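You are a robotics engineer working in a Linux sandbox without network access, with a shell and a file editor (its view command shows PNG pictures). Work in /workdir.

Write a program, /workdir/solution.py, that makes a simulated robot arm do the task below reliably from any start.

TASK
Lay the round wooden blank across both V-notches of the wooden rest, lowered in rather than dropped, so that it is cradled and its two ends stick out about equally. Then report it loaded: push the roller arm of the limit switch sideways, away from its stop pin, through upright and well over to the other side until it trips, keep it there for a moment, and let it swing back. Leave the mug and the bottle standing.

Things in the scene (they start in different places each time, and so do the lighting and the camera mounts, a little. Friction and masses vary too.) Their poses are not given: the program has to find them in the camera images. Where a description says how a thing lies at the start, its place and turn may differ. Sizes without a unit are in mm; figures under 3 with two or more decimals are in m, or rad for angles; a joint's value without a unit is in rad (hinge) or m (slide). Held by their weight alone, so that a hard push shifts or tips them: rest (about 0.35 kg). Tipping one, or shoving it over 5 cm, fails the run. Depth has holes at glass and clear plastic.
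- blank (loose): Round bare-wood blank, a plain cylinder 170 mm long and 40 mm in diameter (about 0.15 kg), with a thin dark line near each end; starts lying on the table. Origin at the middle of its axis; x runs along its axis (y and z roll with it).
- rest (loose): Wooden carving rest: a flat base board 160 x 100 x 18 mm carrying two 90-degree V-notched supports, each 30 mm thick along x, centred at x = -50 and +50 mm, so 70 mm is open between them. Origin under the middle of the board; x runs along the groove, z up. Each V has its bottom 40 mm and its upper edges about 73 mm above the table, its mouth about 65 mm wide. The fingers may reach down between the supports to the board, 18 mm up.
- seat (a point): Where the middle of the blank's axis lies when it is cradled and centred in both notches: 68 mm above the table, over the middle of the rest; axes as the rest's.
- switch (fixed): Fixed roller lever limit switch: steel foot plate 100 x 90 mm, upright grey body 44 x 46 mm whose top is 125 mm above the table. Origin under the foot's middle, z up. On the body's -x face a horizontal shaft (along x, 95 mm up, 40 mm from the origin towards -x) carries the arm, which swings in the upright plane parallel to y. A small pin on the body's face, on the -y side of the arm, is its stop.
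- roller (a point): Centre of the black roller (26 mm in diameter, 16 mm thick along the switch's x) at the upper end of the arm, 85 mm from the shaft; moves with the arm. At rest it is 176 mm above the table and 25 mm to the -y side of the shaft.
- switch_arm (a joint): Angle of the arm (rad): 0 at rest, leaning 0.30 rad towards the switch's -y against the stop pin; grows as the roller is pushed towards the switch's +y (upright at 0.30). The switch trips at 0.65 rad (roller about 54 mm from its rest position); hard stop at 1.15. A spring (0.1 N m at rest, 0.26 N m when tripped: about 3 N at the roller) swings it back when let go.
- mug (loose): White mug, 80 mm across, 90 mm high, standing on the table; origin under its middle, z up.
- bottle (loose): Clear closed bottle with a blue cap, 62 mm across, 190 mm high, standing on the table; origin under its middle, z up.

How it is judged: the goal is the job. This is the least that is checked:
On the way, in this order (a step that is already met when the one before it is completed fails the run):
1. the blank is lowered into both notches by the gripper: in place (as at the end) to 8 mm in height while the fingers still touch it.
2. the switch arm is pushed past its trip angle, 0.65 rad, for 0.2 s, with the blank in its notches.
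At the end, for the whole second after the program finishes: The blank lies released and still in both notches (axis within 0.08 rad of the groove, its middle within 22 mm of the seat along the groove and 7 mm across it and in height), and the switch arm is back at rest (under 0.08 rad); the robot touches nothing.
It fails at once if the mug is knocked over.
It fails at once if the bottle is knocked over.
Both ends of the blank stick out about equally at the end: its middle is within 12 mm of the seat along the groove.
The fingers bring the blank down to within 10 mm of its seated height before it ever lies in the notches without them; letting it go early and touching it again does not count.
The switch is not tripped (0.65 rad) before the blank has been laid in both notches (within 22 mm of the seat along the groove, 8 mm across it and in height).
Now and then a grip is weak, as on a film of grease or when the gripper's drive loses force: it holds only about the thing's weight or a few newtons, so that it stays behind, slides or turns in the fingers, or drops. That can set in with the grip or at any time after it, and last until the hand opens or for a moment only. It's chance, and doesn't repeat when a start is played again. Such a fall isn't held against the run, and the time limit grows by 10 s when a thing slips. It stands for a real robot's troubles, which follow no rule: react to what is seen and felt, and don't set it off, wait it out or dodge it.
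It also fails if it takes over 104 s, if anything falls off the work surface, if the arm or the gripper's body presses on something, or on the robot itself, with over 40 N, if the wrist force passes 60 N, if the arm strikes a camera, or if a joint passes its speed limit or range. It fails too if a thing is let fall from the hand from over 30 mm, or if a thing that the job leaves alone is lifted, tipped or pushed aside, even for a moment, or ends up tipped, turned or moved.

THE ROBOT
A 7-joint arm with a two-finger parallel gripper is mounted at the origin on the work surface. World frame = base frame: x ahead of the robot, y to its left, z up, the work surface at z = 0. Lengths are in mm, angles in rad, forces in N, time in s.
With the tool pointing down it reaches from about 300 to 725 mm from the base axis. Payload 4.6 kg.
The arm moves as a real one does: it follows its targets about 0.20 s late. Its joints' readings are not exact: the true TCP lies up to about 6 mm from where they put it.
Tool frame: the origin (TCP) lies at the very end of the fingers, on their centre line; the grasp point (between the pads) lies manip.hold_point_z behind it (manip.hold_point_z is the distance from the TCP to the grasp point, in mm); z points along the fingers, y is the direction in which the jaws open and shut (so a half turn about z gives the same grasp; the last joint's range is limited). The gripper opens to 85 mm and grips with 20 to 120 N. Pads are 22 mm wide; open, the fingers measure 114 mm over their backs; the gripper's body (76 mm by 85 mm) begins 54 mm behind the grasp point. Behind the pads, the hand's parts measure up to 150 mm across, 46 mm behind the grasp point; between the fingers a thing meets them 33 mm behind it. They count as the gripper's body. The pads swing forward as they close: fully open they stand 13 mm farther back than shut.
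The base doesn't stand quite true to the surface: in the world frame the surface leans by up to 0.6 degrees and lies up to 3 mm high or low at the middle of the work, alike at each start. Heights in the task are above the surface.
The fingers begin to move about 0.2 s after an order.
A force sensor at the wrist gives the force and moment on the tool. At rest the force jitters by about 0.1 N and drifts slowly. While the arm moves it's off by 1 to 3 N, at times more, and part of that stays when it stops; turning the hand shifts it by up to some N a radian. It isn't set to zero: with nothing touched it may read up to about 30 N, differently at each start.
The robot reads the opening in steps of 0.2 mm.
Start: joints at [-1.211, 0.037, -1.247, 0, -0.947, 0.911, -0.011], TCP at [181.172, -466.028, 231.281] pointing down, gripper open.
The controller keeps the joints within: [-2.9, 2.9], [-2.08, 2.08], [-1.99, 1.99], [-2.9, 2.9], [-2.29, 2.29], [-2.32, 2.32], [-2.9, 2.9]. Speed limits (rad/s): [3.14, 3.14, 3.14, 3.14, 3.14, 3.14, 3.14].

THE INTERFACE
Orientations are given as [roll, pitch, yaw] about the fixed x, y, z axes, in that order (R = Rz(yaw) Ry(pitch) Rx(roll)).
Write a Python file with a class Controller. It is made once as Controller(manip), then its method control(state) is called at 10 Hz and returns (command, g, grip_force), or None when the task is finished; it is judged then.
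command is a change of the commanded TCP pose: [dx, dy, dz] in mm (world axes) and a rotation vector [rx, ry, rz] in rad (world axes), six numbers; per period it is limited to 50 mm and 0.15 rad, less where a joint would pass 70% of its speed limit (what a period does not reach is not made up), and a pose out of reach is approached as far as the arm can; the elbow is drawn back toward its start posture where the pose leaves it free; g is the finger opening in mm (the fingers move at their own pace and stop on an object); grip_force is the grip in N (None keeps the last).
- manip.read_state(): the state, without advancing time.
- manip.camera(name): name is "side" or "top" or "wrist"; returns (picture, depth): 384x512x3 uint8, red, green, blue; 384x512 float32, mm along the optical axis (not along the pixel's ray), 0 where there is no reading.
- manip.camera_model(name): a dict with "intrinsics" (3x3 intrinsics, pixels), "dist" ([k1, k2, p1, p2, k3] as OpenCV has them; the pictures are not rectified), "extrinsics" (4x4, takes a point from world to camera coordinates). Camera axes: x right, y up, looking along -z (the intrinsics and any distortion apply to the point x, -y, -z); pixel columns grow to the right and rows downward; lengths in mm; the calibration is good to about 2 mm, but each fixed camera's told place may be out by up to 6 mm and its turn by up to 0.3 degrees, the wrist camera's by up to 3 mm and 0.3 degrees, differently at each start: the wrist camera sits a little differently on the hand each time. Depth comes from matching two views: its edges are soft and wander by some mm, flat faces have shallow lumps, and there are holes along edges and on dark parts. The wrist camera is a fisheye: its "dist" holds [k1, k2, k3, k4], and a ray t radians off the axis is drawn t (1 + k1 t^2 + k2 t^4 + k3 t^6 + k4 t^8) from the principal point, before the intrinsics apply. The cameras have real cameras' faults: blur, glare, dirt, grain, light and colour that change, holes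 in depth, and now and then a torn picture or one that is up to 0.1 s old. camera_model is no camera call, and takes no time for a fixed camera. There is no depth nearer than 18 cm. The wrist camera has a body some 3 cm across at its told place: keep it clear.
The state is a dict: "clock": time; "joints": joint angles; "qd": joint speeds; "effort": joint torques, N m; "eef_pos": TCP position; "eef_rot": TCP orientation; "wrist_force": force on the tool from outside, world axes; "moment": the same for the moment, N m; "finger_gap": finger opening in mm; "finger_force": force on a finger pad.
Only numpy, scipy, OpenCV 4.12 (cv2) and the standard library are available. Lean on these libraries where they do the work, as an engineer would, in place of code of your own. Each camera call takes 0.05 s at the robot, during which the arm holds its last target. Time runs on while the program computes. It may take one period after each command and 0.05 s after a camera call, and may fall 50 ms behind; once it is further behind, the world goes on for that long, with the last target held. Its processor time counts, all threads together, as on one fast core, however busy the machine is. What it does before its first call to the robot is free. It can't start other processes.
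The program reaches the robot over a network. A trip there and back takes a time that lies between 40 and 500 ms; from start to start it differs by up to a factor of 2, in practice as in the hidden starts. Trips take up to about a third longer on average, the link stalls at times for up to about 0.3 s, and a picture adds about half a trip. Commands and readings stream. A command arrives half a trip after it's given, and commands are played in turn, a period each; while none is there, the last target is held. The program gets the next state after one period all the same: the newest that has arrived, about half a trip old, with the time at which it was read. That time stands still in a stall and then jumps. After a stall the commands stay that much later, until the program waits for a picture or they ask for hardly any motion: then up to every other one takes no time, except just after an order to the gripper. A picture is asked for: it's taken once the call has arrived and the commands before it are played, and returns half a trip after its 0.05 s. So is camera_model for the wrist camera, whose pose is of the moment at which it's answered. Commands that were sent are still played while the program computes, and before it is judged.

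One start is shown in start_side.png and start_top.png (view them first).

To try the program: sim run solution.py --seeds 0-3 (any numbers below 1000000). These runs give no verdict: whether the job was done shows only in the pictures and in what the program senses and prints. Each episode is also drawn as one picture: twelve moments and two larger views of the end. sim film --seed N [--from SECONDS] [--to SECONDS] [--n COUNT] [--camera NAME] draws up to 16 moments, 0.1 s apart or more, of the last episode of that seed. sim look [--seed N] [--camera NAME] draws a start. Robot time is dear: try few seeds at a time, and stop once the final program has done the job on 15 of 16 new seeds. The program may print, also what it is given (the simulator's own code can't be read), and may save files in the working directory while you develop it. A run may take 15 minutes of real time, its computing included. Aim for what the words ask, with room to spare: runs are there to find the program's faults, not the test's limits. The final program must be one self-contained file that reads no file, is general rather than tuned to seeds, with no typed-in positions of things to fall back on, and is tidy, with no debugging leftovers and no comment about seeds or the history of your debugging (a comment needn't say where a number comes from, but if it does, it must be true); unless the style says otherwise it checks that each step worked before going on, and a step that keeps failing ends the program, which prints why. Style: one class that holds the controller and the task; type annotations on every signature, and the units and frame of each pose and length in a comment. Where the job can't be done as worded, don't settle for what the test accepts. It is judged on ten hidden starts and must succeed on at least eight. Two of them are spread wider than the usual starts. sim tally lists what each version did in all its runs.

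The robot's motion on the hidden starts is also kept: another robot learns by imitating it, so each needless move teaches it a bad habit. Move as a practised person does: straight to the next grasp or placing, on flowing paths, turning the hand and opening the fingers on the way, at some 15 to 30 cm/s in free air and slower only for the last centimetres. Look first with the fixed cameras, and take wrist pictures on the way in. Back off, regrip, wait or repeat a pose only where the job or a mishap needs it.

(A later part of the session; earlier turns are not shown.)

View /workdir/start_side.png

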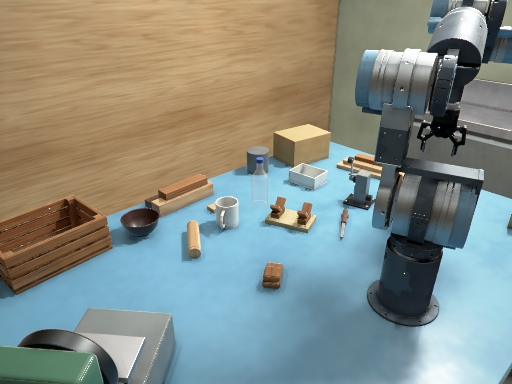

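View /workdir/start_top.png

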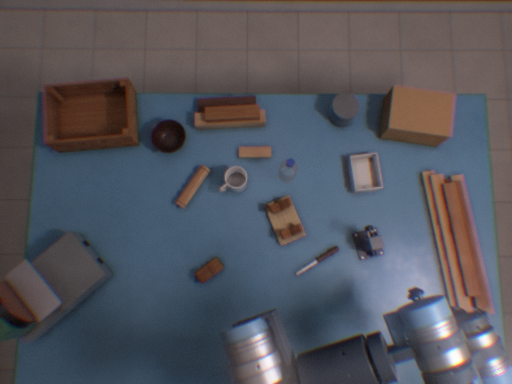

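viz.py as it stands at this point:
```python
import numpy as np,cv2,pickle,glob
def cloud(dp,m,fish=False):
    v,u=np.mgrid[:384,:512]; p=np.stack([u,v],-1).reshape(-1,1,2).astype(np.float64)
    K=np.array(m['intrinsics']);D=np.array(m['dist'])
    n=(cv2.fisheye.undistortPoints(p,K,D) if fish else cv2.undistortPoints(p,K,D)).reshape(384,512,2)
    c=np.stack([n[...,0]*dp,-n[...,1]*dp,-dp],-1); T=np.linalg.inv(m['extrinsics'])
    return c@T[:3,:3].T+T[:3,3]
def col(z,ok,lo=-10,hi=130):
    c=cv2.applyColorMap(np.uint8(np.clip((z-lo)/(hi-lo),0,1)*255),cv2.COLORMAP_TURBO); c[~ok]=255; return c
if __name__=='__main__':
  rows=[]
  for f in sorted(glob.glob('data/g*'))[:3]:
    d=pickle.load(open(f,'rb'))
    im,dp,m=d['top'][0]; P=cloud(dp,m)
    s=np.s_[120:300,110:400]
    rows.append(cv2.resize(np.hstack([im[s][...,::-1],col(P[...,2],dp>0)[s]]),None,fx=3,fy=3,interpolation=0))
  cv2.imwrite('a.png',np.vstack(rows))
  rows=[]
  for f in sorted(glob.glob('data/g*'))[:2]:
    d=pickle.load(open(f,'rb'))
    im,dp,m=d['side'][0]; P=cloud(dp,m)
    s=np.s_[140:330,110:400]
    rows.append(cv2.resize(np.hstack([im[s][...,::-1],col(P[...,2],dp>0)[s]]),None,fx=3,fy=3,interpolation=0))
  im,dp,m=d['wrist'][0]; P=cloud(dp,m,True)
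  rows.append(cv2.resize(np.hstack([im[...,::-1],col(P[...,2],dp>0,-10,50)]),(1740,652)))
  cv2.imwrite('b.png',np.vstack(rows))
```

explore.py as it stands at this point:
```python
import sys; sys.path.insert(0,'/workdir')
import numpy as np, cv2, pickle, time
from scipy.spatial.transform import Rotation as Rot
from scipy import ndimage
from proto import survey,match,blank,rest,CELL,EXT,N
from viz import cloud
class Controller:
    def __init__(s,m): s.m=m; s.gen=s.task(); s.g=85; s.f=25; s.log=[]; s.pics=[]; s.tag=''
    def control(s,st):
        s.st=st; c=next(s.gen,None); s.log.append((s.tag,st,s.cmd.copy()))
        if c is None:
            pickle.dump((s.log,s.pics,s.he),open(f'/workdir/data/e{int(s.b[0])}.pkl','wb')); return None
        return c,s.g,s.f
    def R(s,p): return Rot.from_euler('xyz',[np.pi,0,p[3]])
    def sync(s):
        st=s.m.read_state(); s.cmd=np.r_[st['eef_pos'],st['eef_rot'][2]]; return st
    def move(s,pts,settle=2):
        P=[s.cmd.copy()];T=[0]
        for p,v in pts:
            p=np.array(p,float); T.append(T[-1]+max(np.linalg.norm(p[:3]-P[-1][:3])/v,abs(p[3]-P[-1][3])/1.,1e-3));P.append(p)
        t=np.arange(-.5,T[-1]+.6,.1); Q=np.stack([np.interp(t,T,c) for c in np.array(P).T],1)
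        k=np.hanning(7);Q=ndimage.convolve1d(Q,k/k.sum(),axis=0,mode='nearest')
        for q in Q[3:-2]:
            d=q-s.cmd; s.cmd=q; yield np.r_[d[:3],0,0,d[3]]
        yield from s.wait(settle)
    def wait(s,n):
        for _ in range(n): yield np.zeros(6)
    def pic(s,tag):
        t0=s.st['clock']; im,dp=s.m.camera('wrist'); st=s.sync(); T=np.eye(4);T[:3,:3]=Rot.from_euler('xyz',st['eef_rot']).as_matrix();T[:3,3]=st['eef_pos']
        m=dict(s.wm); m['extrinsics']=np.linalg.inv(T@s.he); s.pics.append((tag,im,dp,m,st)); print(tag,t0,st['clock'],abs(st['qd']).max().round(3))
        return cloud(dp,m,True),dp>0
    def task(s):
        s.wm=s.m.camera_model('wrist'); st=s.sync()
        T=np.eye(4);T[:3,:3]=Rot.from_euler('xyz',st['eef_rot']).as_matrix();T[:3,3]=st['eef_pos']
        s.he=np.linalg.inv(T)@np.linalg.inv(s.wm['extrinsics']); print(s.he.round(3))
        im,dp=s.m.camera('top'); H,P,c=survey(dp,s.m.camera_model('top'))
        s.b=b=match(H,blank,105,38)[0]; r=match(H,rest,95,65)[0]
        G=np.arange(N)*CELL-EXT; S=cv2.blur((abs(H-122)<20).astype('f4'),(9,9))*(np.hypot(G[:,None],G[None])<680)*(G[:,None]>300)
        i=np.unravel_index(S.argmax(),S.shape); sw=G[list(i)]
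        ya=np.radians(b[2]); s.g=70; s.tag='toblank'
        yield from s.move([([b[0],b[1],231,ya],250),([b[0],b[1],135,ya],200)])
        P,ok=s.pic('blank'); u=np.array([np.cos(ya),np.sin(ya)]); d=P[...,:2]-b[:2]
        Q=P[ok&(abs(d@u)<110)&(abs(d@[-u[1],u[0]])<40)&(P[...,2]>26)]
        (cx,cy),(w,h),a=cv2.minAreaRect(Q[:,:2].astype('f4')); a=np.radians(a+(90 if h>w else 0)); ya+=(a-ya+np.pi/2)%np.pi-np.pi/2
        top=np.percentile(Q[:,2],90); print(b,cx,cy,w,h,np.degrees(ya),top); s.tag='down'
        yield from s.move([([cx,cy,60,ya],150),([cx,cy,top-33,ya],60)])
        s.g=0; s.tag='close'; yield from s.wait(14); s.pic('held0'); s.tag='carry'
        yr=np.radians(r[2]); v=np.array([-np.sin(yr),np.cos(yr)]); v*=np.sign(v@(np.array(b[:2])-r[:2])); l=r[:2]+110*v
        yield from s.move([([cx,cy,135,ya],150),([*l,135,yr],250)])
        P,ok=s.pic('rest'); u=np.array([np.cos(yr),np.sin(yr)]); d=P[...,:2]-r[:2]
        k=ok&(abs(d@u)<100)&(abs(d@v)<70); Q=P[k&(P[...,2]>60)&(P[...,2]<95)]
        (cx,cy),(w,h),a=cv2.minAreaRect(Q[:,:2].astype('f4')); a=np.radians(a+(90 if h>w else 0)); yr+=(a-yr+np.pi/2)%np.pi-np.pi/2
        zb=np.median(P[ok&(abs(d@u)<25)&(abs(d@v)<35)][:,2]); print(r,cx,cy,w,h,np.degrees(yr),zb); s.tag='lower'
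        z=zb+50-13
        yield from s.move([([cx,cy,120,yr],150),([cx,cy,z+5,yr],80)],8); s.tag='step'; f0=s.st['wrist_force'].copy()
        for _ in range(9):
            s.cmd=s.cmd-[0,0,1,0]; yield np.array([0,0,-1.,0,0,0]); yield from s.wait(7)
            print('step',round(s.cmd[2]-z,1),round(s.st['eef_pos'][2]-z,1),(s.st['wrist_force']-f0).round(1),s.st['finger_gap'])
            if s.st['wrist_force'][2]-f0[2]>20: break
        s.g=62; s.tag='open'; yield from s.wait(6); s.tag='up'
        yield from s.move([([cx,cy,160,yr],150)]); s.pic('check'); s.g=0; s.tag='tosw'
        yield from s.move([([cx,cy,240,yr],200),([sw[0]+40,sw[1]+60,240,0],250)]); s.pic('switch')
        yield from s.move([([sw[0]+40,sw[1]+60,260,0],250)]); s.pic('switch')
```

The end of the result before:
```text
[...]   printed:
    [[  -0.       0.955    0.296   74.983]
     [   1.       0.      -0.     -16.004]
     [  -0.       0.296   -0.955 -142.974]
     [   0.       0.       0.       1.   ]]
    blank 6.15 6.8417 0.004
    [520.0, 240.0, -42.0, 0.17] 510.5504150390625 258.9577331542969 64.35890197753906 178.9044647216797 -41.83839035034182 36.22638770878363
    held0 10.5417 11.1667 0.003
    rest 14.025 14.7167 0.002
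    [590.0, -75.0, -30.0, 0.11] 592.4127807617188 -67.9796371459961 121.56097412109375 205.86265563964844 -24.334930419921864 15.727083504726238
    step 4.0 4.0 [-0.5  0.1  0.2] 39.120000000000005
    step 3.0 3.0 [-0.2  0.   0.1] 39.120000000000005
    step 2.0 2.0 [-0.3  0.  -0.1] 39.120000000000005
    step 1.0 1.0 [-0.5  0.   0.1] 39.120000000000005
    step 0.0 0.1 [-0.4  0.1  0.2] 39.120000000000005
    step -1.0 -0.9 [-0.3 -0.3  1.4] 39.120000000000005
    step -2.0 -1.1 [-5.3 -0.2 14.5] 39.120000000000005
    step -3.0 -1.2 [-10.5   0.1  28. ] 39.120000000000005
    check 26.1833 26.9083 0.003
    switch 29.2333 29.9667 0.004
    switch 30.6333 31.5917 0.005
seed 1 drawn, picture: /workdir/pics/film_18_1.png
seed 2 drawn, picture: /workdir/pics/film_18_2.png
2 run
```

```bash
cd /workdir; ls data/e*; python3 -c "
from viz import *
rows=[]
for f in sorted(glob.glob('data/e*')):
    log,pics,he=pickle.load(open(f,'rb'))
    pics=pics[:5]
    rows.append(np.hstack([p[1][...,::-1] for p in pics]))
    rows.append(np.hstack([col(cloud(p[2],p[3],True)[...,2],p[2]>0,-10,200 if p[0]=='switch' else 100) for p in pics]))
cv2.imwrite('a.png',np.vstack(rows))
"
```

View /workdir/a.png

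View /workdir/pics/film_18_1.png

```text
data/e465.pkl
data/e520.pkl
```

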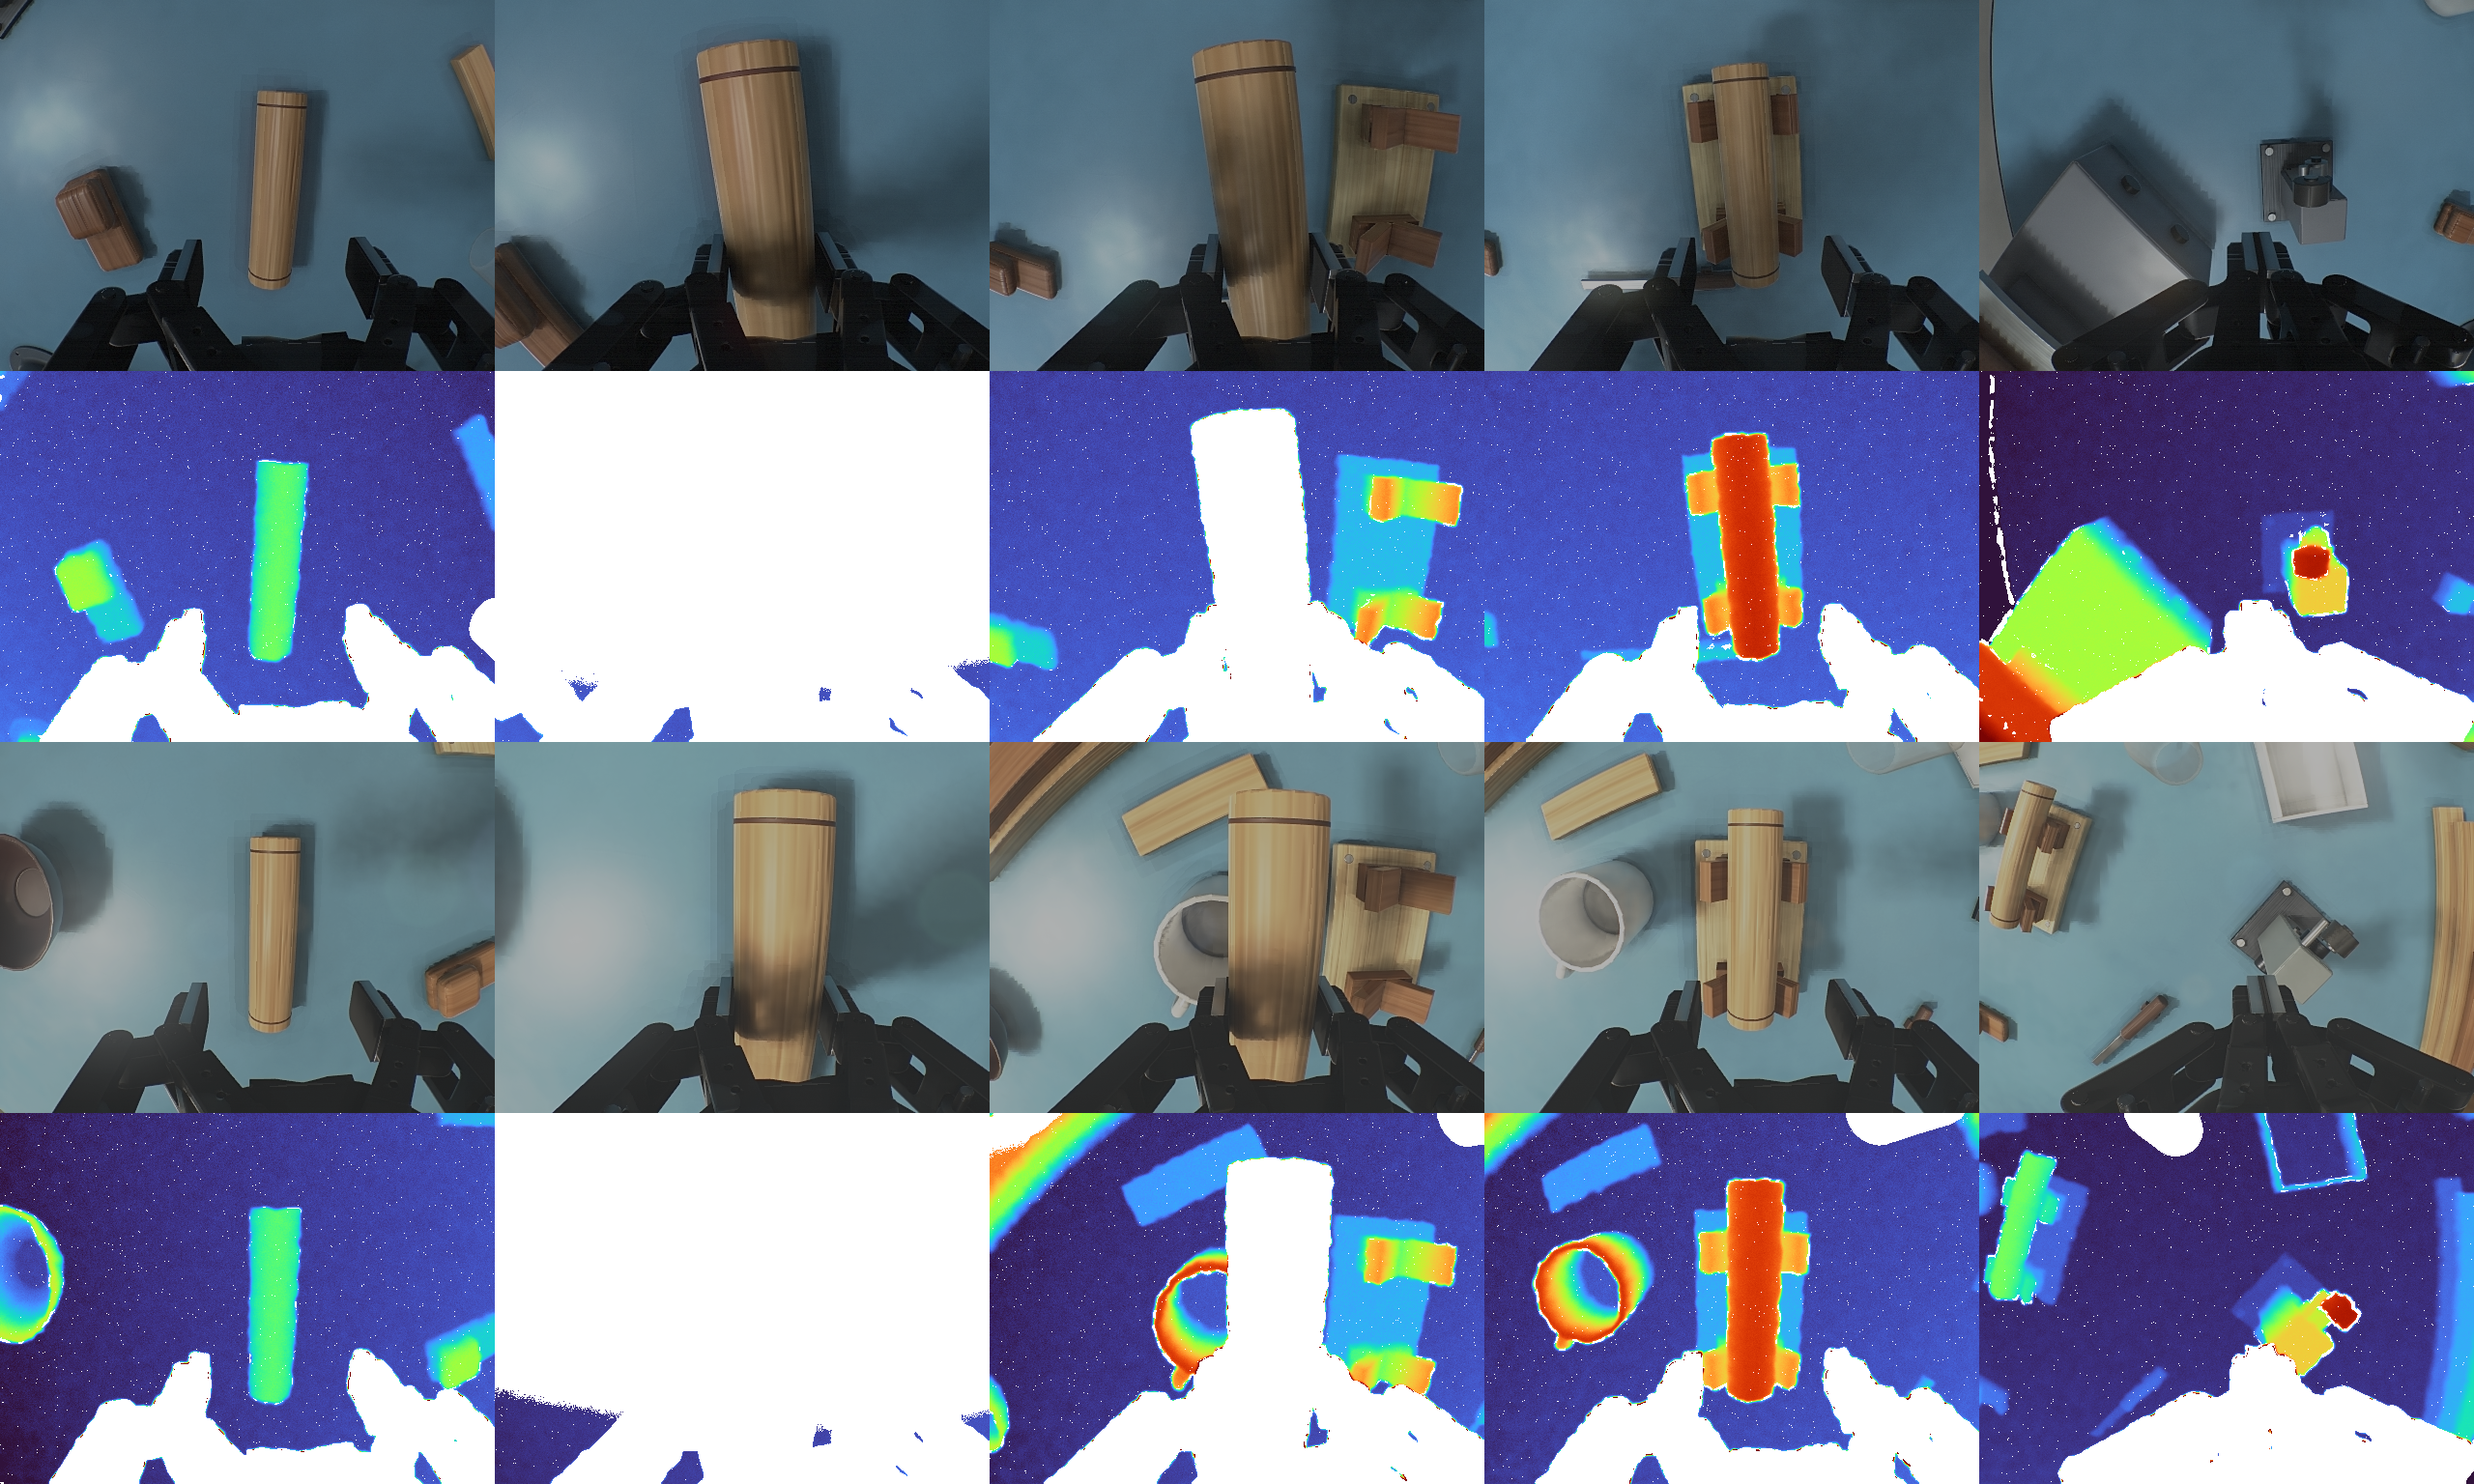

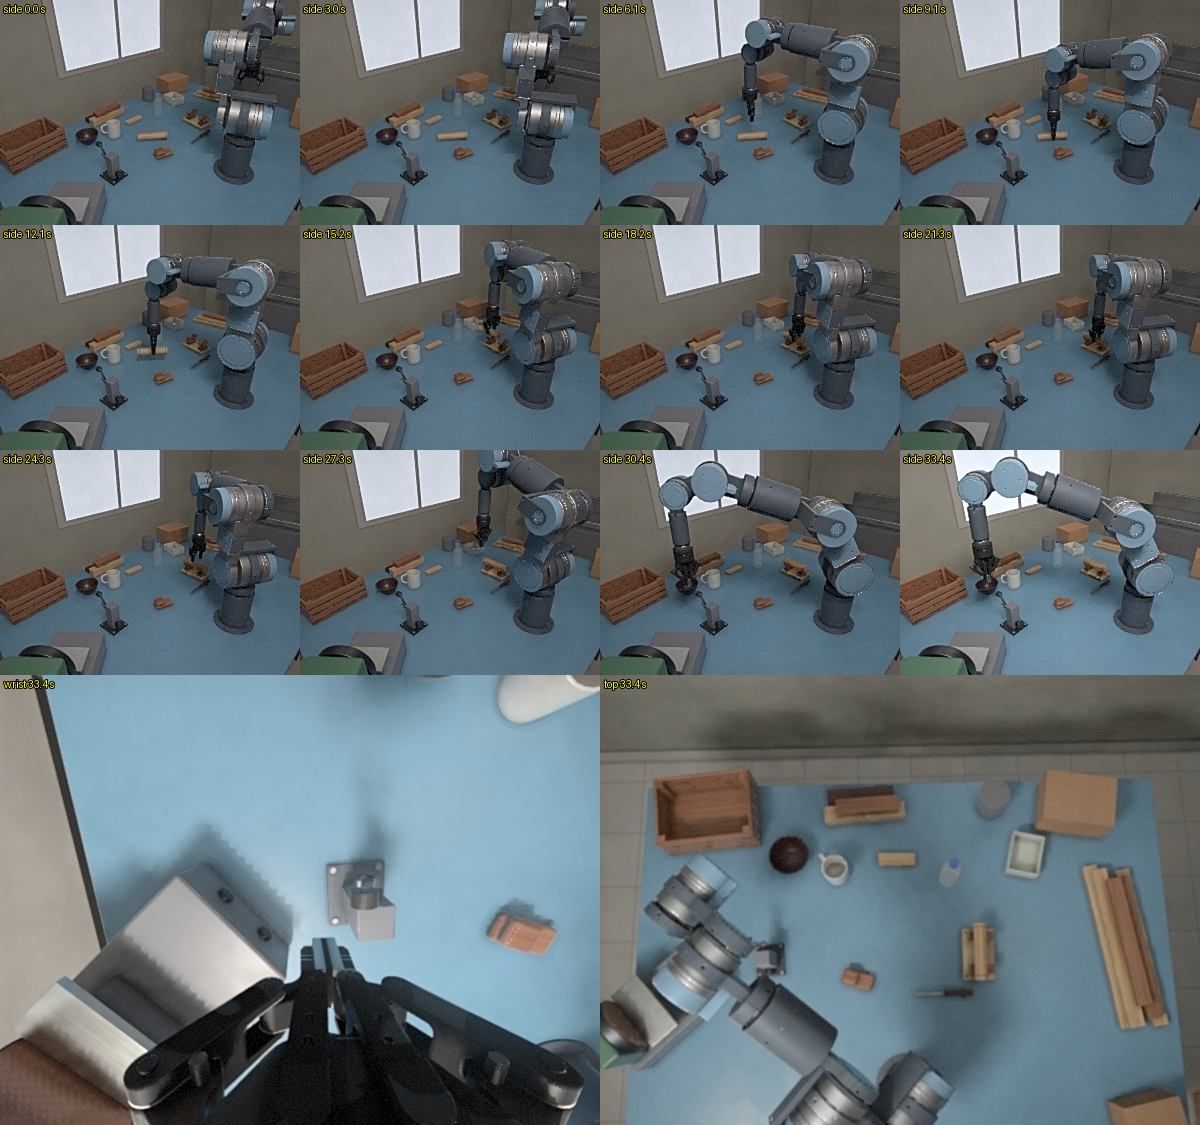

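```bash
cd /workdir; cat > v2.py <<'E'
from viz import *
def sc(a,b,c=None,lim=(-100,100,-10,190),s=3):
    I=np.full((int((lim[3]-lim[2])*s),int((lim[1]-lim[0])*s),3),255,np.uint8)
    for g in range(-200,200,10):
        cv2.line(I,(int((g-lim[0])*s),0),(int((g-lim[0])*s),2000),(150,)*3 if g%50==0 else (230,)*3); y=int((lim[3]-g)*s); cv2.line(I,(0,y),(2000,y),(150,)*3 if g%50==0 else (230,)*3)
    u=((a-lim[0])*s).astype(int);v=((lim[3]-b)*s).astype(int);k=(u>=0)&(v>=0)&(u<I.shape[1])&(v<I.shape[0])
    I[v[k],u[k]]=0 if c is None else col(c[None],c[None]>-1e9,0,200)[0][k]; return I
if __name__=='__main__':
  log,pics,he=pickle.load(open('data/e465.pkl','rb'))
  def loc(p,c,a):
    P=cloud(p[2],p[3],True)[p[2]>0]-[*c,0]; c,s=np.cos(a),np.sin(a); P=P@np.array([[c,-s,0],[s,c,0],[0,0,1]]); return P[(abs(P[:,:2])<100).all(1)].T
  x,y,z=loc(pics[2],(383,-232.7),np.radians(-5.8)); r1=np.hstack([sc(y,z),sc(x,z),sc(x,y,z*2,(-100,100,-100,100))])
  st=pics[4][4]; print(st['eef_pos'])
  x,y,z=loc(pics[4],st['eef_pos'][:2]-[40,60],np.pi); r2=np.hstack([sc(y,z),sc(x,z),sc(x,y,z,(-100,100,-100,100))])
  cv2.imwrite('a.png',np.vstack([r1,r2]))
  f0=log[0][1]['wrist_force']
  for t,st,c in log[:125]: print(t,round(st['clock'],2),c[:3].round(1),st['eef_pos'].round(1),(st['wrist_force']-f0).round(1),round(st['finger_gap'],1),round(st['finger_force'],1))
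E
python3 v2.py
```

View /workdir/a.png

```text
[419.99333714 494.79091355 240.23205311]
toblank 0.0 [ 181.1 -465.8  231.1] [ 181.1 -465.8  231. ] [0. 0. 0.] 85.4 0.0
toblank 1.98 [ 182.1 -464.   231.1] [ 181.2 -465.9  231.1] [ 0.  -0.1 -0.1] 85.4 0.0
toblank 2.05 [ 185.9 -456.6  231.1] [ 181.2 -465.9  231.1] [0.1 0.2 0.2] 85.4 0.0
toblank 2.16 [ 193.4 -441.7  231.1] [ 181.2 -465.9  231.1] [-0.1 -0.2 -0. ] 85.4 0.0
toblank 2.23 [ 203.9 -421.3  231.1] [ 181.2 -465.9  231.1] [ 0.  -0.1  0. ] 85.4 0.0
toblank 2.38 [ 215.2 -399.1  231.1] [ 181.1 -465.9  231.1] [ 0.   0.1 -0.1] 85.4 0.0
toblank 2.48 [ 226.6 -376.8  231.1] [ 181.2 -465.9  231.3] [ 0.1 -0.3 -0.3] 83.0 0.0
toblank 2.55 [ 238.  -354.5  231.1] [ 181.6 -465.5  231.6] [-0.3 -0.1 -0.2] 73.2 0.0
toblank 2.65 [ 249.4 -332.3  231.1] [ 183.5 -462.1  231.5] [-0.1 -0.3  0.6] 69.9 0.0
toblank 2.77 [ 260.7 -310.   231.1] [ 189.6 -450.1  231.4] [-0.7 -0.6  1. ] 69.9 0.0
toblank 2.88 [ 272.1 -287.7  231.1] [ 197.8 -434.5  231.5] [-0.3  0.5 -0.3] 69.9 0.0
toblank 2.95 [ 283.5 -265.5  231.1] [ 205.  -420.6  231.7] [-1.  -0.2  0.2] 69.9 0.0
toblank 3.02 [ 294.8 -243.2  231.1] [ 212.1 -407.1  231.7] [ 0.3 -1.  -0.1] 69.9 0.0
toblank 3.11 [ 306.2 -220.9  231. ] [ 220.5 -390.9  231.7] [ 0.7 -0.9 -0.3] 69.9 0.0
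toblank 3.27 [ 317.6 -198.7  231. ] [ 238.8 -355.4  231.8] [ 1.1  0.8 -0.9] 69.9 0.0
toblank 3.38 [ 328.9 -176.4  231. ] [ 250.1 -333.4  231.7] [-0.1 -0.  -0.7] 69.9 0.0
toblank 3.46 [ 340.3 -154.1  231. ] [ 259.5 -314.9  231.7] [0.2 0.4 0.6] 69.9 0.0
toblank 3.58 [ 351.7 -131.9  231. ] [ 272.8 -289.   231.6] [-0.1  0.5 -1.2] 69.9 0.0
toblank 3.67 [ 363.1 -109.6  231. ] [ 284.1 -266.8  231.6] [-0.1  0.8 -1.1] 69.9 0.0
toblank 3.77 [374.4 -87.3 231. ] [ 295.4 -244.6  231.5] [ 0.9  1.5 -0. ] 69.9 0.0
toblank 3.88 [385.8 -65.1 231. ] [ 306.8 -222.4  231.5] [-0.1  1.4 -1.3] 69.9 0.0
toblank 3.98 [397.2 -42.8 231. ] [ 318.1 -200.2  231.5] [-0.8  1.6 -1.9] 69.9 0.0
toblank 4.06 [408.5 -20.6 231. ] [ 327.6 -181.7  231.5] [1.2 1.9 0.2] 69.9 0.0
toblank 4.15 [419.9   1.7 231. ] [ 337.8 -161.3  231.4] [1.1 0.6 0.9] 69.9 0.0
toblank 4.27 [431.3  24.  231. ] [ 350.3 -135.1  230.8] [1.5 0.9 0.1] 69.9 0.0
toblank 4.38 [442.6  46.2 230.9] [ 362.5 -111.7  230.8] [1.4 1.6 1.5] 69.9 0.0
toblank 4.47 [452.9  66.4 229.1] [372.4 -91.9 230.8] [0.4 1.7 0.4] 69.9 0.0
toblank 4.56 [460.4  81.  222.2] [381.1 -74.8 230.9] [1.  1.3 1. ] 69.9 0.0
toblank 4.67 [464.1  88.2 208.7] [394.  -49.8 230.9] [ 0.7  0.2 -0.7] 69.9 0.0
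toblank 4.76 [465.   90.  190.3] [403.3 -31.6 231. ] [ 0.7  0.8 -0.1] 69.9 0.0
toblank 4.86 [465.   90.  170.7] [414.6  -9.5 231. ] [0.4 2.7 0.2] 69.9 0.0
toblank 4.96 [465.   90.  153.5] [425.9  12.7 231.1] [-1.4  0.7  0. ] 69.9 0.0
toblank 5.08 [465.   90.  141.8] [438.9  38.1 230.6] [-0.8  2.7  0.2] 69.9 0.0
toblank 5.17 [465.   90.  136.3] [448.1  56.2 228.5] [-0.2  1.9  0.6] 69.9 0.0
toblank 5.27 [465.  90. 135.] [455.3  71.7 222.3] [ 0.1  2.8 -0.4] 69.9 0.0
toblank 5.38 [465.  90. 135.] [461.5  82.3 210.4] [-0.3  2.3 -0.7] 69.9 0.0
toblank 5.46 [465.  90. 135.] [463.6  86.4 197.2] [-0.   2.4  0.2] 69.9 0.0
toblank 5.56 [465.  90. 135.] [464.5  88.5 179.4] [1.2 2.1 0.5] 69.9 0.0
down 5.67 [465.1  89.8 135.3] [464.7  89.3 161.5] [-0.1  1.7 -0.4] 69.9 0.0
down 6.42 [465.   89.5 134.1] [465.1  89.8 135.3] [-0.4  2.2  0.1] 69.9 0.0
down 6.54 [464.7  88.3 129.3] [465.1  89.9 135.2] [-0.6  2.3  0. ] 69.9 0.0
down 6.64 [464.   85.9 119.6] [465.   89.8 135.2] [-0.5  2.2  0.1] 69.9 0.0
down 6.74 [463.2  82.5 106.3] [465.   89.8 135.2] [-0.4  2.2  0.1] 69.9 0.0
down 6.86 [462.2  78.8  91.8] [465.   89.8 135.2] [-0.4  2.5  0.1] 69.9 0.0
down 6.94 [461.3  75.4  77.9] [465.   89.8 135.1] [-0.3  2.4  0.1] 69.9 0.0
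down 7.06 [460.6  72.7  65.8] [465.   89.8 134.4] [-0.3  2.2  0.1] 69.9 0.0
down 7.15 [460.2  71.3  56.4] [464.9  89.7 132.9] [-0.4  2.9  0.6] 69.9 0.0
down 7.25 [460.1  70.8  49.3] [464.7  88.5 128.4] [-0.4  2.1  0.3] 69.9 0.0
down 7.35 [460.1  70.7  43.2] [464.2  86.3 120. ] [-1.3  1.7  0.7] 69.9 0.0
down 7.43 [460.1  70.7  37.2] [463.6  83.8 110.4] [0.1 2.3 0.8] 69.9 0.0
down 7.53 [460.1  70.7  31.2] [462.7  80.4  97.3] [-0.4  1.8 -0.2] 69.9 0.0
down 7.62 [460.1  70.7  25.2] [462.   77.6  86.1] [-0.8  1.9 -0.6] 69.9 0.0
down 7.76 [460.1  70.7  19.2] [460.9  73.8  69. ] [-0.1  0.7  0.9] 69.9 0.0
down 7.86 [460.1  70.7  13.5] [460.5  72.1  59.3] [-0.5  2.2 -0.4] 69.9 0.0
down 7.94 [460.1  70.7   9. ] [460.3  71.4  52.7] [0.3 1.8 0.8] 69.9 0.0
down 7.99 [460.1  70.7   6.3] [460.3  71.2  49.2] [-0.3  2.3  0.8] 69.9 0.0
down 8.13 [460.1  70.7   5.3] [460.2  70.9  40. ] [0.2 2.3 0. ] 69.9 0.0
down 8.26 [460.1  70.7   5.1] [460.2  70.8  32.3] [-0.3  1.9  0.1] 69.9 0.0
down 8.34 [460.1  70.7   5.1] [460.2  70.8  27.3] [ 0.1  1.6 -0. ] 69.9 0.0
down 8.44 [460.1  70.7   5.1] [460.2  70.8  21.3] [-0.3  2.2 -0.2] 69.9 0.0
down 8.56 [460.1  70.7   5.1] [460.1  70.8  15.1] [-0.3  2.2 -0.3] 69.9 0.0
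close 8.62 [460.1  70.7   5.1] [460.1  70.7  12.1] [ 0.2  2.3 -0.1] 69.9 0.0
close 8.75 [460.1  70.7   5.1] [460.1  70.7   8. ] [ 0.2  2.1 -0. ] 69.9 0.0
close 8.84 [460.1  70.7   5.1] [460.1  70.7   6.4] [0.  1.9 0.2] 69.9 0.0
close 8.94 [460.1  70.7   5.1] [460.1  70.7   5.5] [-0.4  2.   0.1] 69.9 0.0
close 9.04 [460.1  70.7   5.1] [460.1  70.7   5.2] [-0.1  2.  -0. ] 69.9 0.0
close 9.16 [460.1  70.7   5.1] [460.1  70.7   5.1] [-0.1  2.1  0.2] 69.9 0.0
close 9.25 [460.1  70.7   5.1] [460.2  70.7   5. ] [0.1 2.2 0.1] 69.9 0.0
close 9.35 [460.1  70.7   5.1] [460.2  70.7   5. ] [-0.1  2.  -0. ] 64.2 0.0
close 9.45 [460.1  70.7   5.1] [460.2  70.7   4.9] [-0.1  1.8  0.6] 49.6 0.3
close 9.56 [460.1  70.7   5.1] [460.4  70.7   5. ] [-2.8  1.  18. ] 41.1 21.7
close 9.62 [460.1  70.7   5.1] [460.4  70.7   5. ] [-2.5  1.  17.9] 41.1 21.7
close 9.73 [460.1  70.7   5.1] [460.4  70.7   5. ] [-2.8  1.1 17.1] 41.1 21.8
close 9.86 [460.1  70.7   5.1] [460.4  70.7   5. ] [-2.9  1.1 16.4] 41.1 21.9
close 9.96 [460.1  70.7   5.1] [460.4  70.7   5.1] [-3.   0.9 15.2] 41.1 22.1
carry 10.06 [460.6  70.7   5.1] [460.5  70.7   5.1] [-3.1  0.9 14.1] 41.1 22.2
carry 10.8 [460.6  70.7   6.4] [460.6  70.7   5.1] [-2.6  0.9 11.6] 41.1 22.5
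carry 10.87 [460.6  70.7  11.4] [460.6  70.7   5.1] [-2.6  1.  11.4] 41.1 22.5
carry 11.03 [460.5  70.7  21.4] [460.6  70.7   5.1] [-2.3  1.1 11.6] 41.1 22.5
carry 11.13 [460.5  70.7  35.1] [460.6  70.7   5.1] [-2.5  1.  11.9] 41.1 22.5
carry 11.23 [460.4  70.7  50.1] [460.6  70.7   5.1] [-2.5  0.8 11.6] 41.1 22.5
carry 11.32 [460.4  70.7  65.1] [460.6  70.7   5.2] [-1.2  1.3  7.6] 40.9 22.9
carry 11.43 [460.3  70.7  80.1] [460.4  70.7   5.6] [-0.3  2.  -1.8] 40.9 23.9
carry 11.53 [460.3  70.7  95.1] [459.7  70.6   7.9] [-0.1  1.6 -2.6] 40.9 23.9
carry 11.61 [460.   70.1 109.7] [459.5  70.6  13.1] [-0.8  2.  -1.7] 40.9 23.9
carry 11.68 [458.7  66.1 122.2] [459.8  70.6  17.8] [-0.3  1.5 -2.4] 40.9 23.9
carry 11.8 [455.3  55.5 130.5] [460.   70.7  30.8] [ 0.2  2.5 -1.9] 40.9 23.9
carry 11.91 [449.7  37.7 134.2] [460.2  70.7  45.4] [-0.5  2.5 -0.8] 40.9 23.9
carry 11.98 [442.6  15.3 135. ] [460.3  70.7  56.2] [ 0.5  0.9 -1.9] 40.9 23.9
carry 12.08 [435.1  -8.4 135. ] [460.3  70.7  71. ] [ 0.6  2.2 -3. ] 40.9 23.9
carry 12.23 [427.6 -32.  135. ] [460.1  70.5  93.2] [-0.3  3.  -1.3] 40.9 23.9
carry 12.33 [420.2 -55.7 135. ] [459.5  68.9 107.1] [ 0.8  1.9 -1.5] 40.9 23.9
carry 12.43 [412.7 -79.4 135. ] [458.1  64.2 117.9] [ 0.1  2.3 -0.6] 40.9 23.9
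carry 12.51 [ 405.7 -101.4  135. ] [455.5  56.  125.3] [-1.   3.1 -0.2] 40.9 23.9
carry 12.62 [ 400.4 -118.2  135. ] [450.9  39.3 131.8] [ 1.   2.4 -0.6] 40.9 23.9
carry 12.72 [ 397.5 -127.4  135. ] [443.9  18.5 134.5] [-0.4  1.1 -0.5] 40.9 23.9
carry 12.82 [ 396.6 -130.3  135. ] [437.7  -1.4 135.3] [ 0.8  2.1 -1.2] 40.9 23.9
carry 12.92 [ 396.5 -130.6  135. ] [430.5 -24.2 135.7] [ 1.5  2.3 -0.1] 40.9 24.0
carry 13.02 [ 396.5 -130.6  135. ] [423.2 -47.6 135.8] [-0.3  0.9 -1.3] 40.9 24.0
carry 13.11 [ 396.5 -130.6  135. ] [416.5 -68.8 135.8] [ 0.3  3.2 -0.7] 40.9 24.0
carry 13.21 [ 396.5 -130.6  135. ] [409.5 -90.4 135.8] [ 1.1  1.5 -0.3] 40.9 24.0
lower 13.32 [ 396.  -130.5  134.9] [ 402.8 -110.4  135.8] [ 0.8  1.5 -2. ] 40.9 24.0
lower 14.07 [ 395.9 -131.7  134.7] [ 396.  -130.6  134.9] [ 0.5  1.3 -1.5] 40.9 24.0
lower 14.13 [ 395.2 -136.7  134. ] [ 396.  -130.6  134.9] [ 0.4  1.5 -1.8] 40.9 24.0
lower 14.26 [ 394.  -146.5  132.6] [ 396.  -130.6  134.9] [ 0.5  1.2 -1.6] 40.9 24.0
lower 14.33 [ 392.3 -160.   130.6] [ 396.  -130.6  134.9] [ 0.6  1.1 -1.7] 40.9 24.0
lower 14.48 [ 390.4 -174.7  128.5] [ 396.  -130.7  134.9] [ 0.4  1.6 -1.8] 40.9 24.0
lower 14.59 [ 388.5 -189.4  126.3] [ 395.9 -130.7  134.9] [ 0.6  1.6 -1.7] 40.9 24.0
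lower 14.69 [ 386.7 -204.1  124.1] [ 395.8 -131.4  134.9] [ 0.8  1.4 -1.6] 40.9 24.0
lower 14.8 [ 385.  -217.4  121.4] [ 394.6 -134.4  134.1] [ 0.7  1.8 -1.6] 40.9 24.0
lower 14.9 [ 383.8 -226.9  117.2] [ 393.8 -141.   132.8] [ 0.7  1.4 -1.5] 40.9 24.0
lower 15.01 [ 383.2 -231.6  111.1] [ 392.9 -152.5  131.4] [ 0.6  0.9 -0.9] 40.9 24.0
lower 15.07 [ 383.1 -232.7  103.5] [ 392.1 -161.   130.2] [ 0.9  1.4 -1.1] 40.9 24.0
lower 15.16 [ 383.1 -232.7   95.5] [ 390.8 -172.5  128.6] [ 0.5  1.3 -1.5] 40.9 24.0
lower 15.28 [ 383.1 -232.7   87.5] [ 389.  -190.6  125.9] [ 0.4  1.9 -1.9] 40.9 24.0
lower 15.38 [ 383.1 -232.7   79.5] [ 387.2 -204.5  123.5] [ 1.2  0.3 -1.2] 40.9 24.0
lower 15.45 [ 383.1 -232.7   71.9] [ 386.  -212.7  121.5] [ 0.   0.7 -1.2] 40.9 24.0
lower 15.53 [ 383.1 -232.7   65.6] [ 384.4 -220.7  118.2] [ 0.   1.4 -1.4] 40.9 24.0
lower 15.7 [ 383.1 -232.7   61.7] [ 383.9 -230.2  109.2] [ 0.3  0.3 -2. ] 40.9 24.0
lower 15.79 [ 383.1 -232.7   60.1] [ 383.5 -231.8  102.3] [ 0.6  1.4 -1.8] 40.9 24.0
lower 15.87 [ 383.1 -232.7   59.8] [ 383.3 -232.3   96.5] [ 0.2  0.7 -1.6] 40.9 24.0
lower 15.99 [ 383.1 -232.7   59.8] [ 383.2 -232.6   87.1] [ 0.6  0.8 -1.8] 40.9 24.0
lower 16.07 [ 383.1 -232.7   59.8] [ 383.1 -232.7   82.5] [ 0.1  0.9 -2.1] 40.9 24.0
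lower 16.19 [ 383.1 -232.7   59.8] [ 383.2 -232.9   74.5] [-0.   0.8 -0.2] 40.9 23.7
lower 16.26 [ 383.1 -232.7   59.8] [ 383.3 -233.1   70.6] [ 0.4 -2.7  7.4] 40.4 23.1
```

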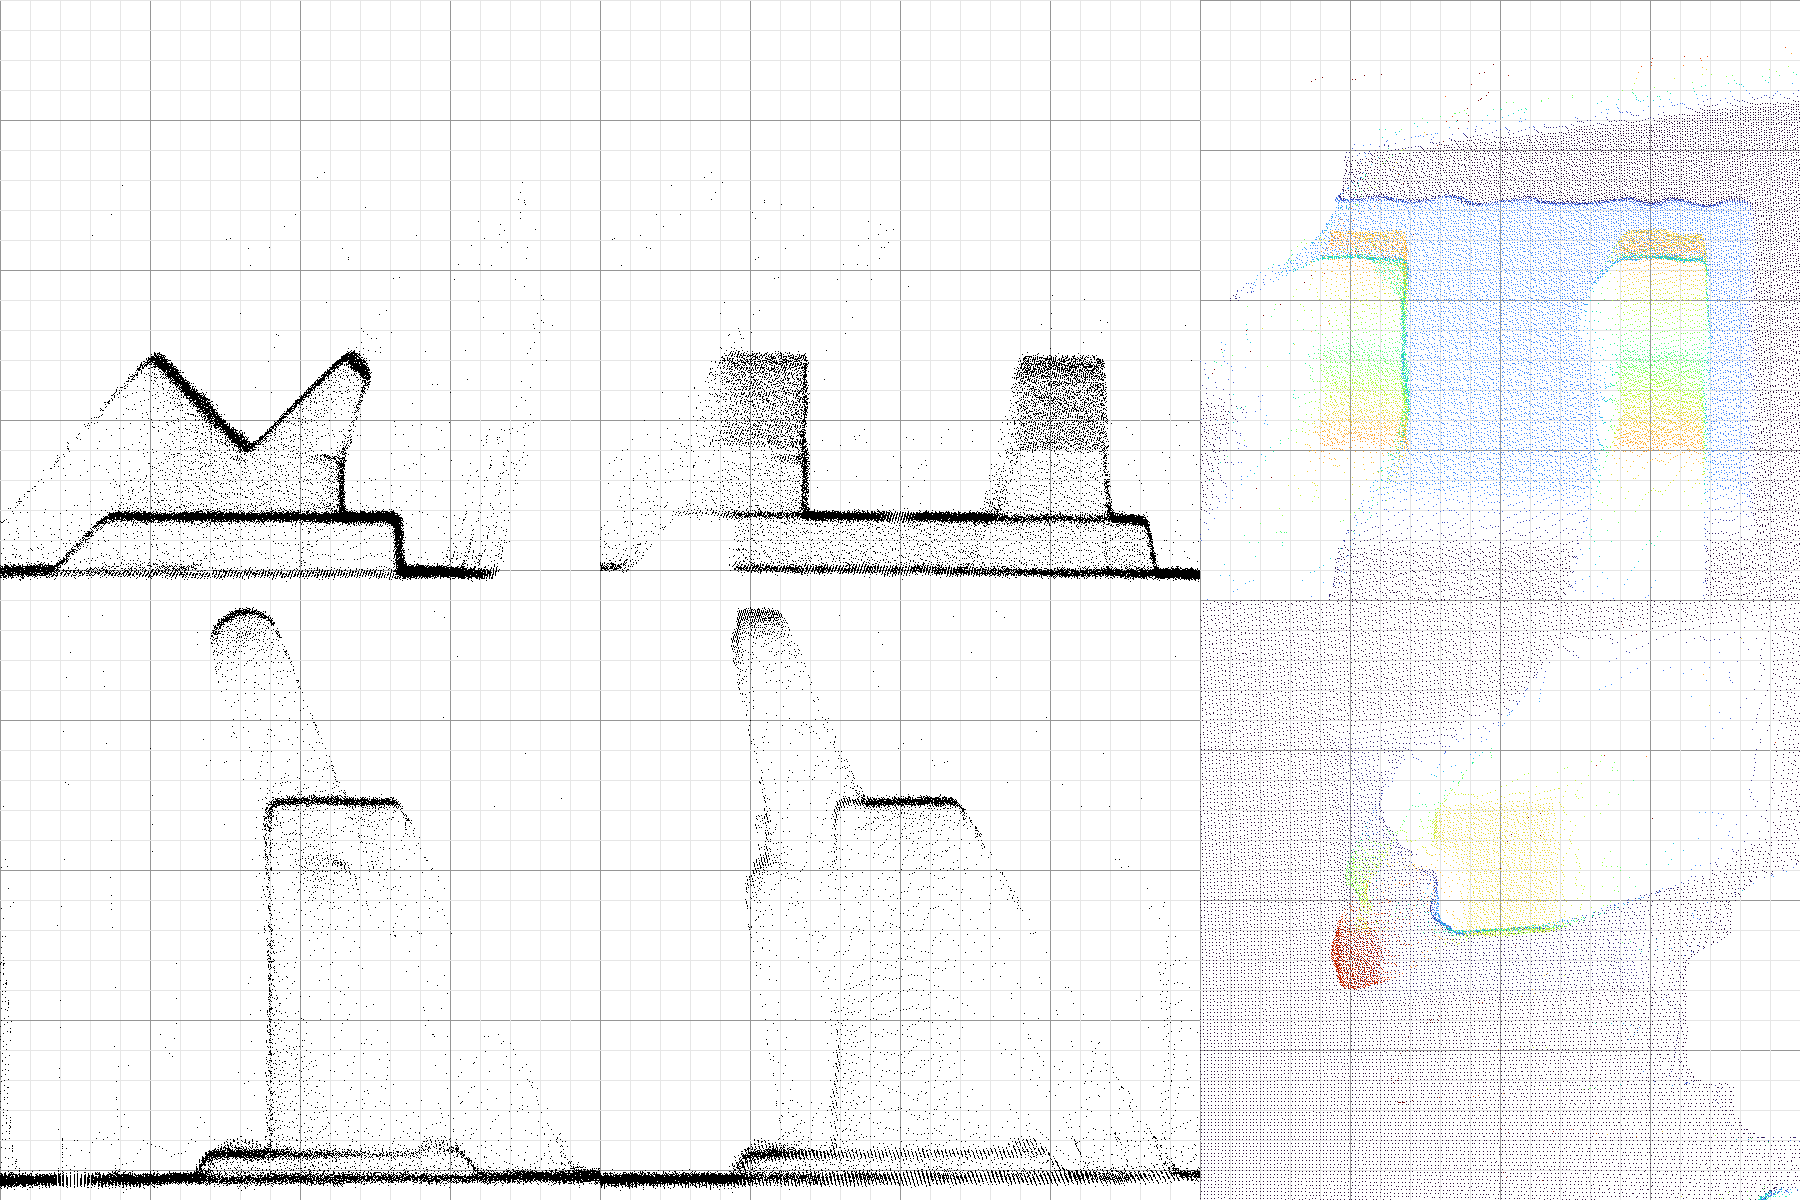

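```bash
cd /workdir; python3 - <<'E'
s=open('explore.py').read()
i=s.index("        s.g=0; s.tag='close'")
s=s[:i].replace("Q=P[ok&(abs(d@u)<110)&(abs(d@[-u[1],u[0]])<40)&(P[...,2]>26)]","Q=P[(cv2.erode((ok&(P[...,2]>26)).astype('u1'),np.ones((3,3)))>0)&(abs(d@u)<110)&(abs(d@[-u[1],u[0]])<40)]").replace("data/e{","data/x{")+'''
        def rep(t): print(t,'z',round(s.cmd[2],1),round(s.st['eef_pos'][2],1),(s.st['wrist_force']-f0).round(1),round(s.st['finger_gap'],1),round(s.st['finger_force'],1))
        yield from s.wait(6); f0=s.st['wrist_force'].copy(); s.f=20
        for g in (39,38,37,36,33,0):
            s.g=g; yield from s.wait(10); rep(f'g{g}')
        z=s.cmd[2]
        s.g=36
        yield from s.move([([cx,cy,z+15,ya],50)],7); rep('lifted')
        s.g=60; yield from s.move([([cx,cy,z,ya],100)],5)
        yield from s.move([([cx,cy,z+30,ya],100)],0); s.g=36;  yield from s.wait(10); rep('above')
        for dz in (24,21,18,15,12,9,5,2):
            yield from s.move([([cx,cy,z+dz,ya],50)],5); rep('ram')
'''
s=s.replace("s.g=60; yield from s.move([([cx,cy,z,ya],100)],5)","yield from s.move([([cx,cy,z+1,ya],100)],0); s.g=60; yield from s.wait(5)")
open('explore2.py','w').write(s)
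E
sim run explore2.py --seeds 2
```

```text
seed 2: stopped at 25.32 s: the force at the wrist passed 60 N (25.32 s, 0.8 s of it while the program computed)
  peaks (forces smoothed over 0.04 s; joint_speed as a share of its limit): {'wrist_N': 60.24, 'joint_speed': 0.22}
  printed:
    [[  -0.       0.955    0.296   74.983]
     [   1.       0.      -0.     -16.004]
     [  -0.       0.296   -0.955 -142.974]
     [   0.       0.       0.       1.   ]]
    blank 6.1333 6.825 0.002
    [520.0, 240.0, -42.0, 0.17] 504.75341796875 245.5811309814453 33.66340637207031 167.80459594726562 -42.31556701660156 36.19701213686278
    g39 z 3.2 3.1 [-1.7 -0.8 11.7] 39.4 18.0
    g38 z 3.2 3.1 [-1.9 -1.  12.3] 39.4 18.6
    g37 z 3.2 3.1 [-1.9 -1.1 12.3] 39.4 18.6
    g36 z 3.2 3.1 [-1.7 -1.1 12.4] 39.4 18.6
    g33 z 3.2 3.1 [-1.8 -0.9 12.2] 39.4 18.6
    g0 z 3.2 3.1 [-1.8 -1.  12.3] 39.4 18.6
    lifted z 18.2 17.8 [-0.1 -0.1 -1.8] 39.3 20.4
    above z 33.2 33.0 [ 0.1  0.1 -0.2] 36.0 0.0
    ram z 27.2 27.8 [0.2 0.1 0.1] 36.0 0.0
    ram z 24.2 24.6 [-1.1 -1.   4.2] 36.0 1.8
    ram z 21.2 23.3 [-8.  -3.  33.1] 36.0 13.0
seed 2 drawn, picture: /workdir/pics/film_19_2.png
1 run
```

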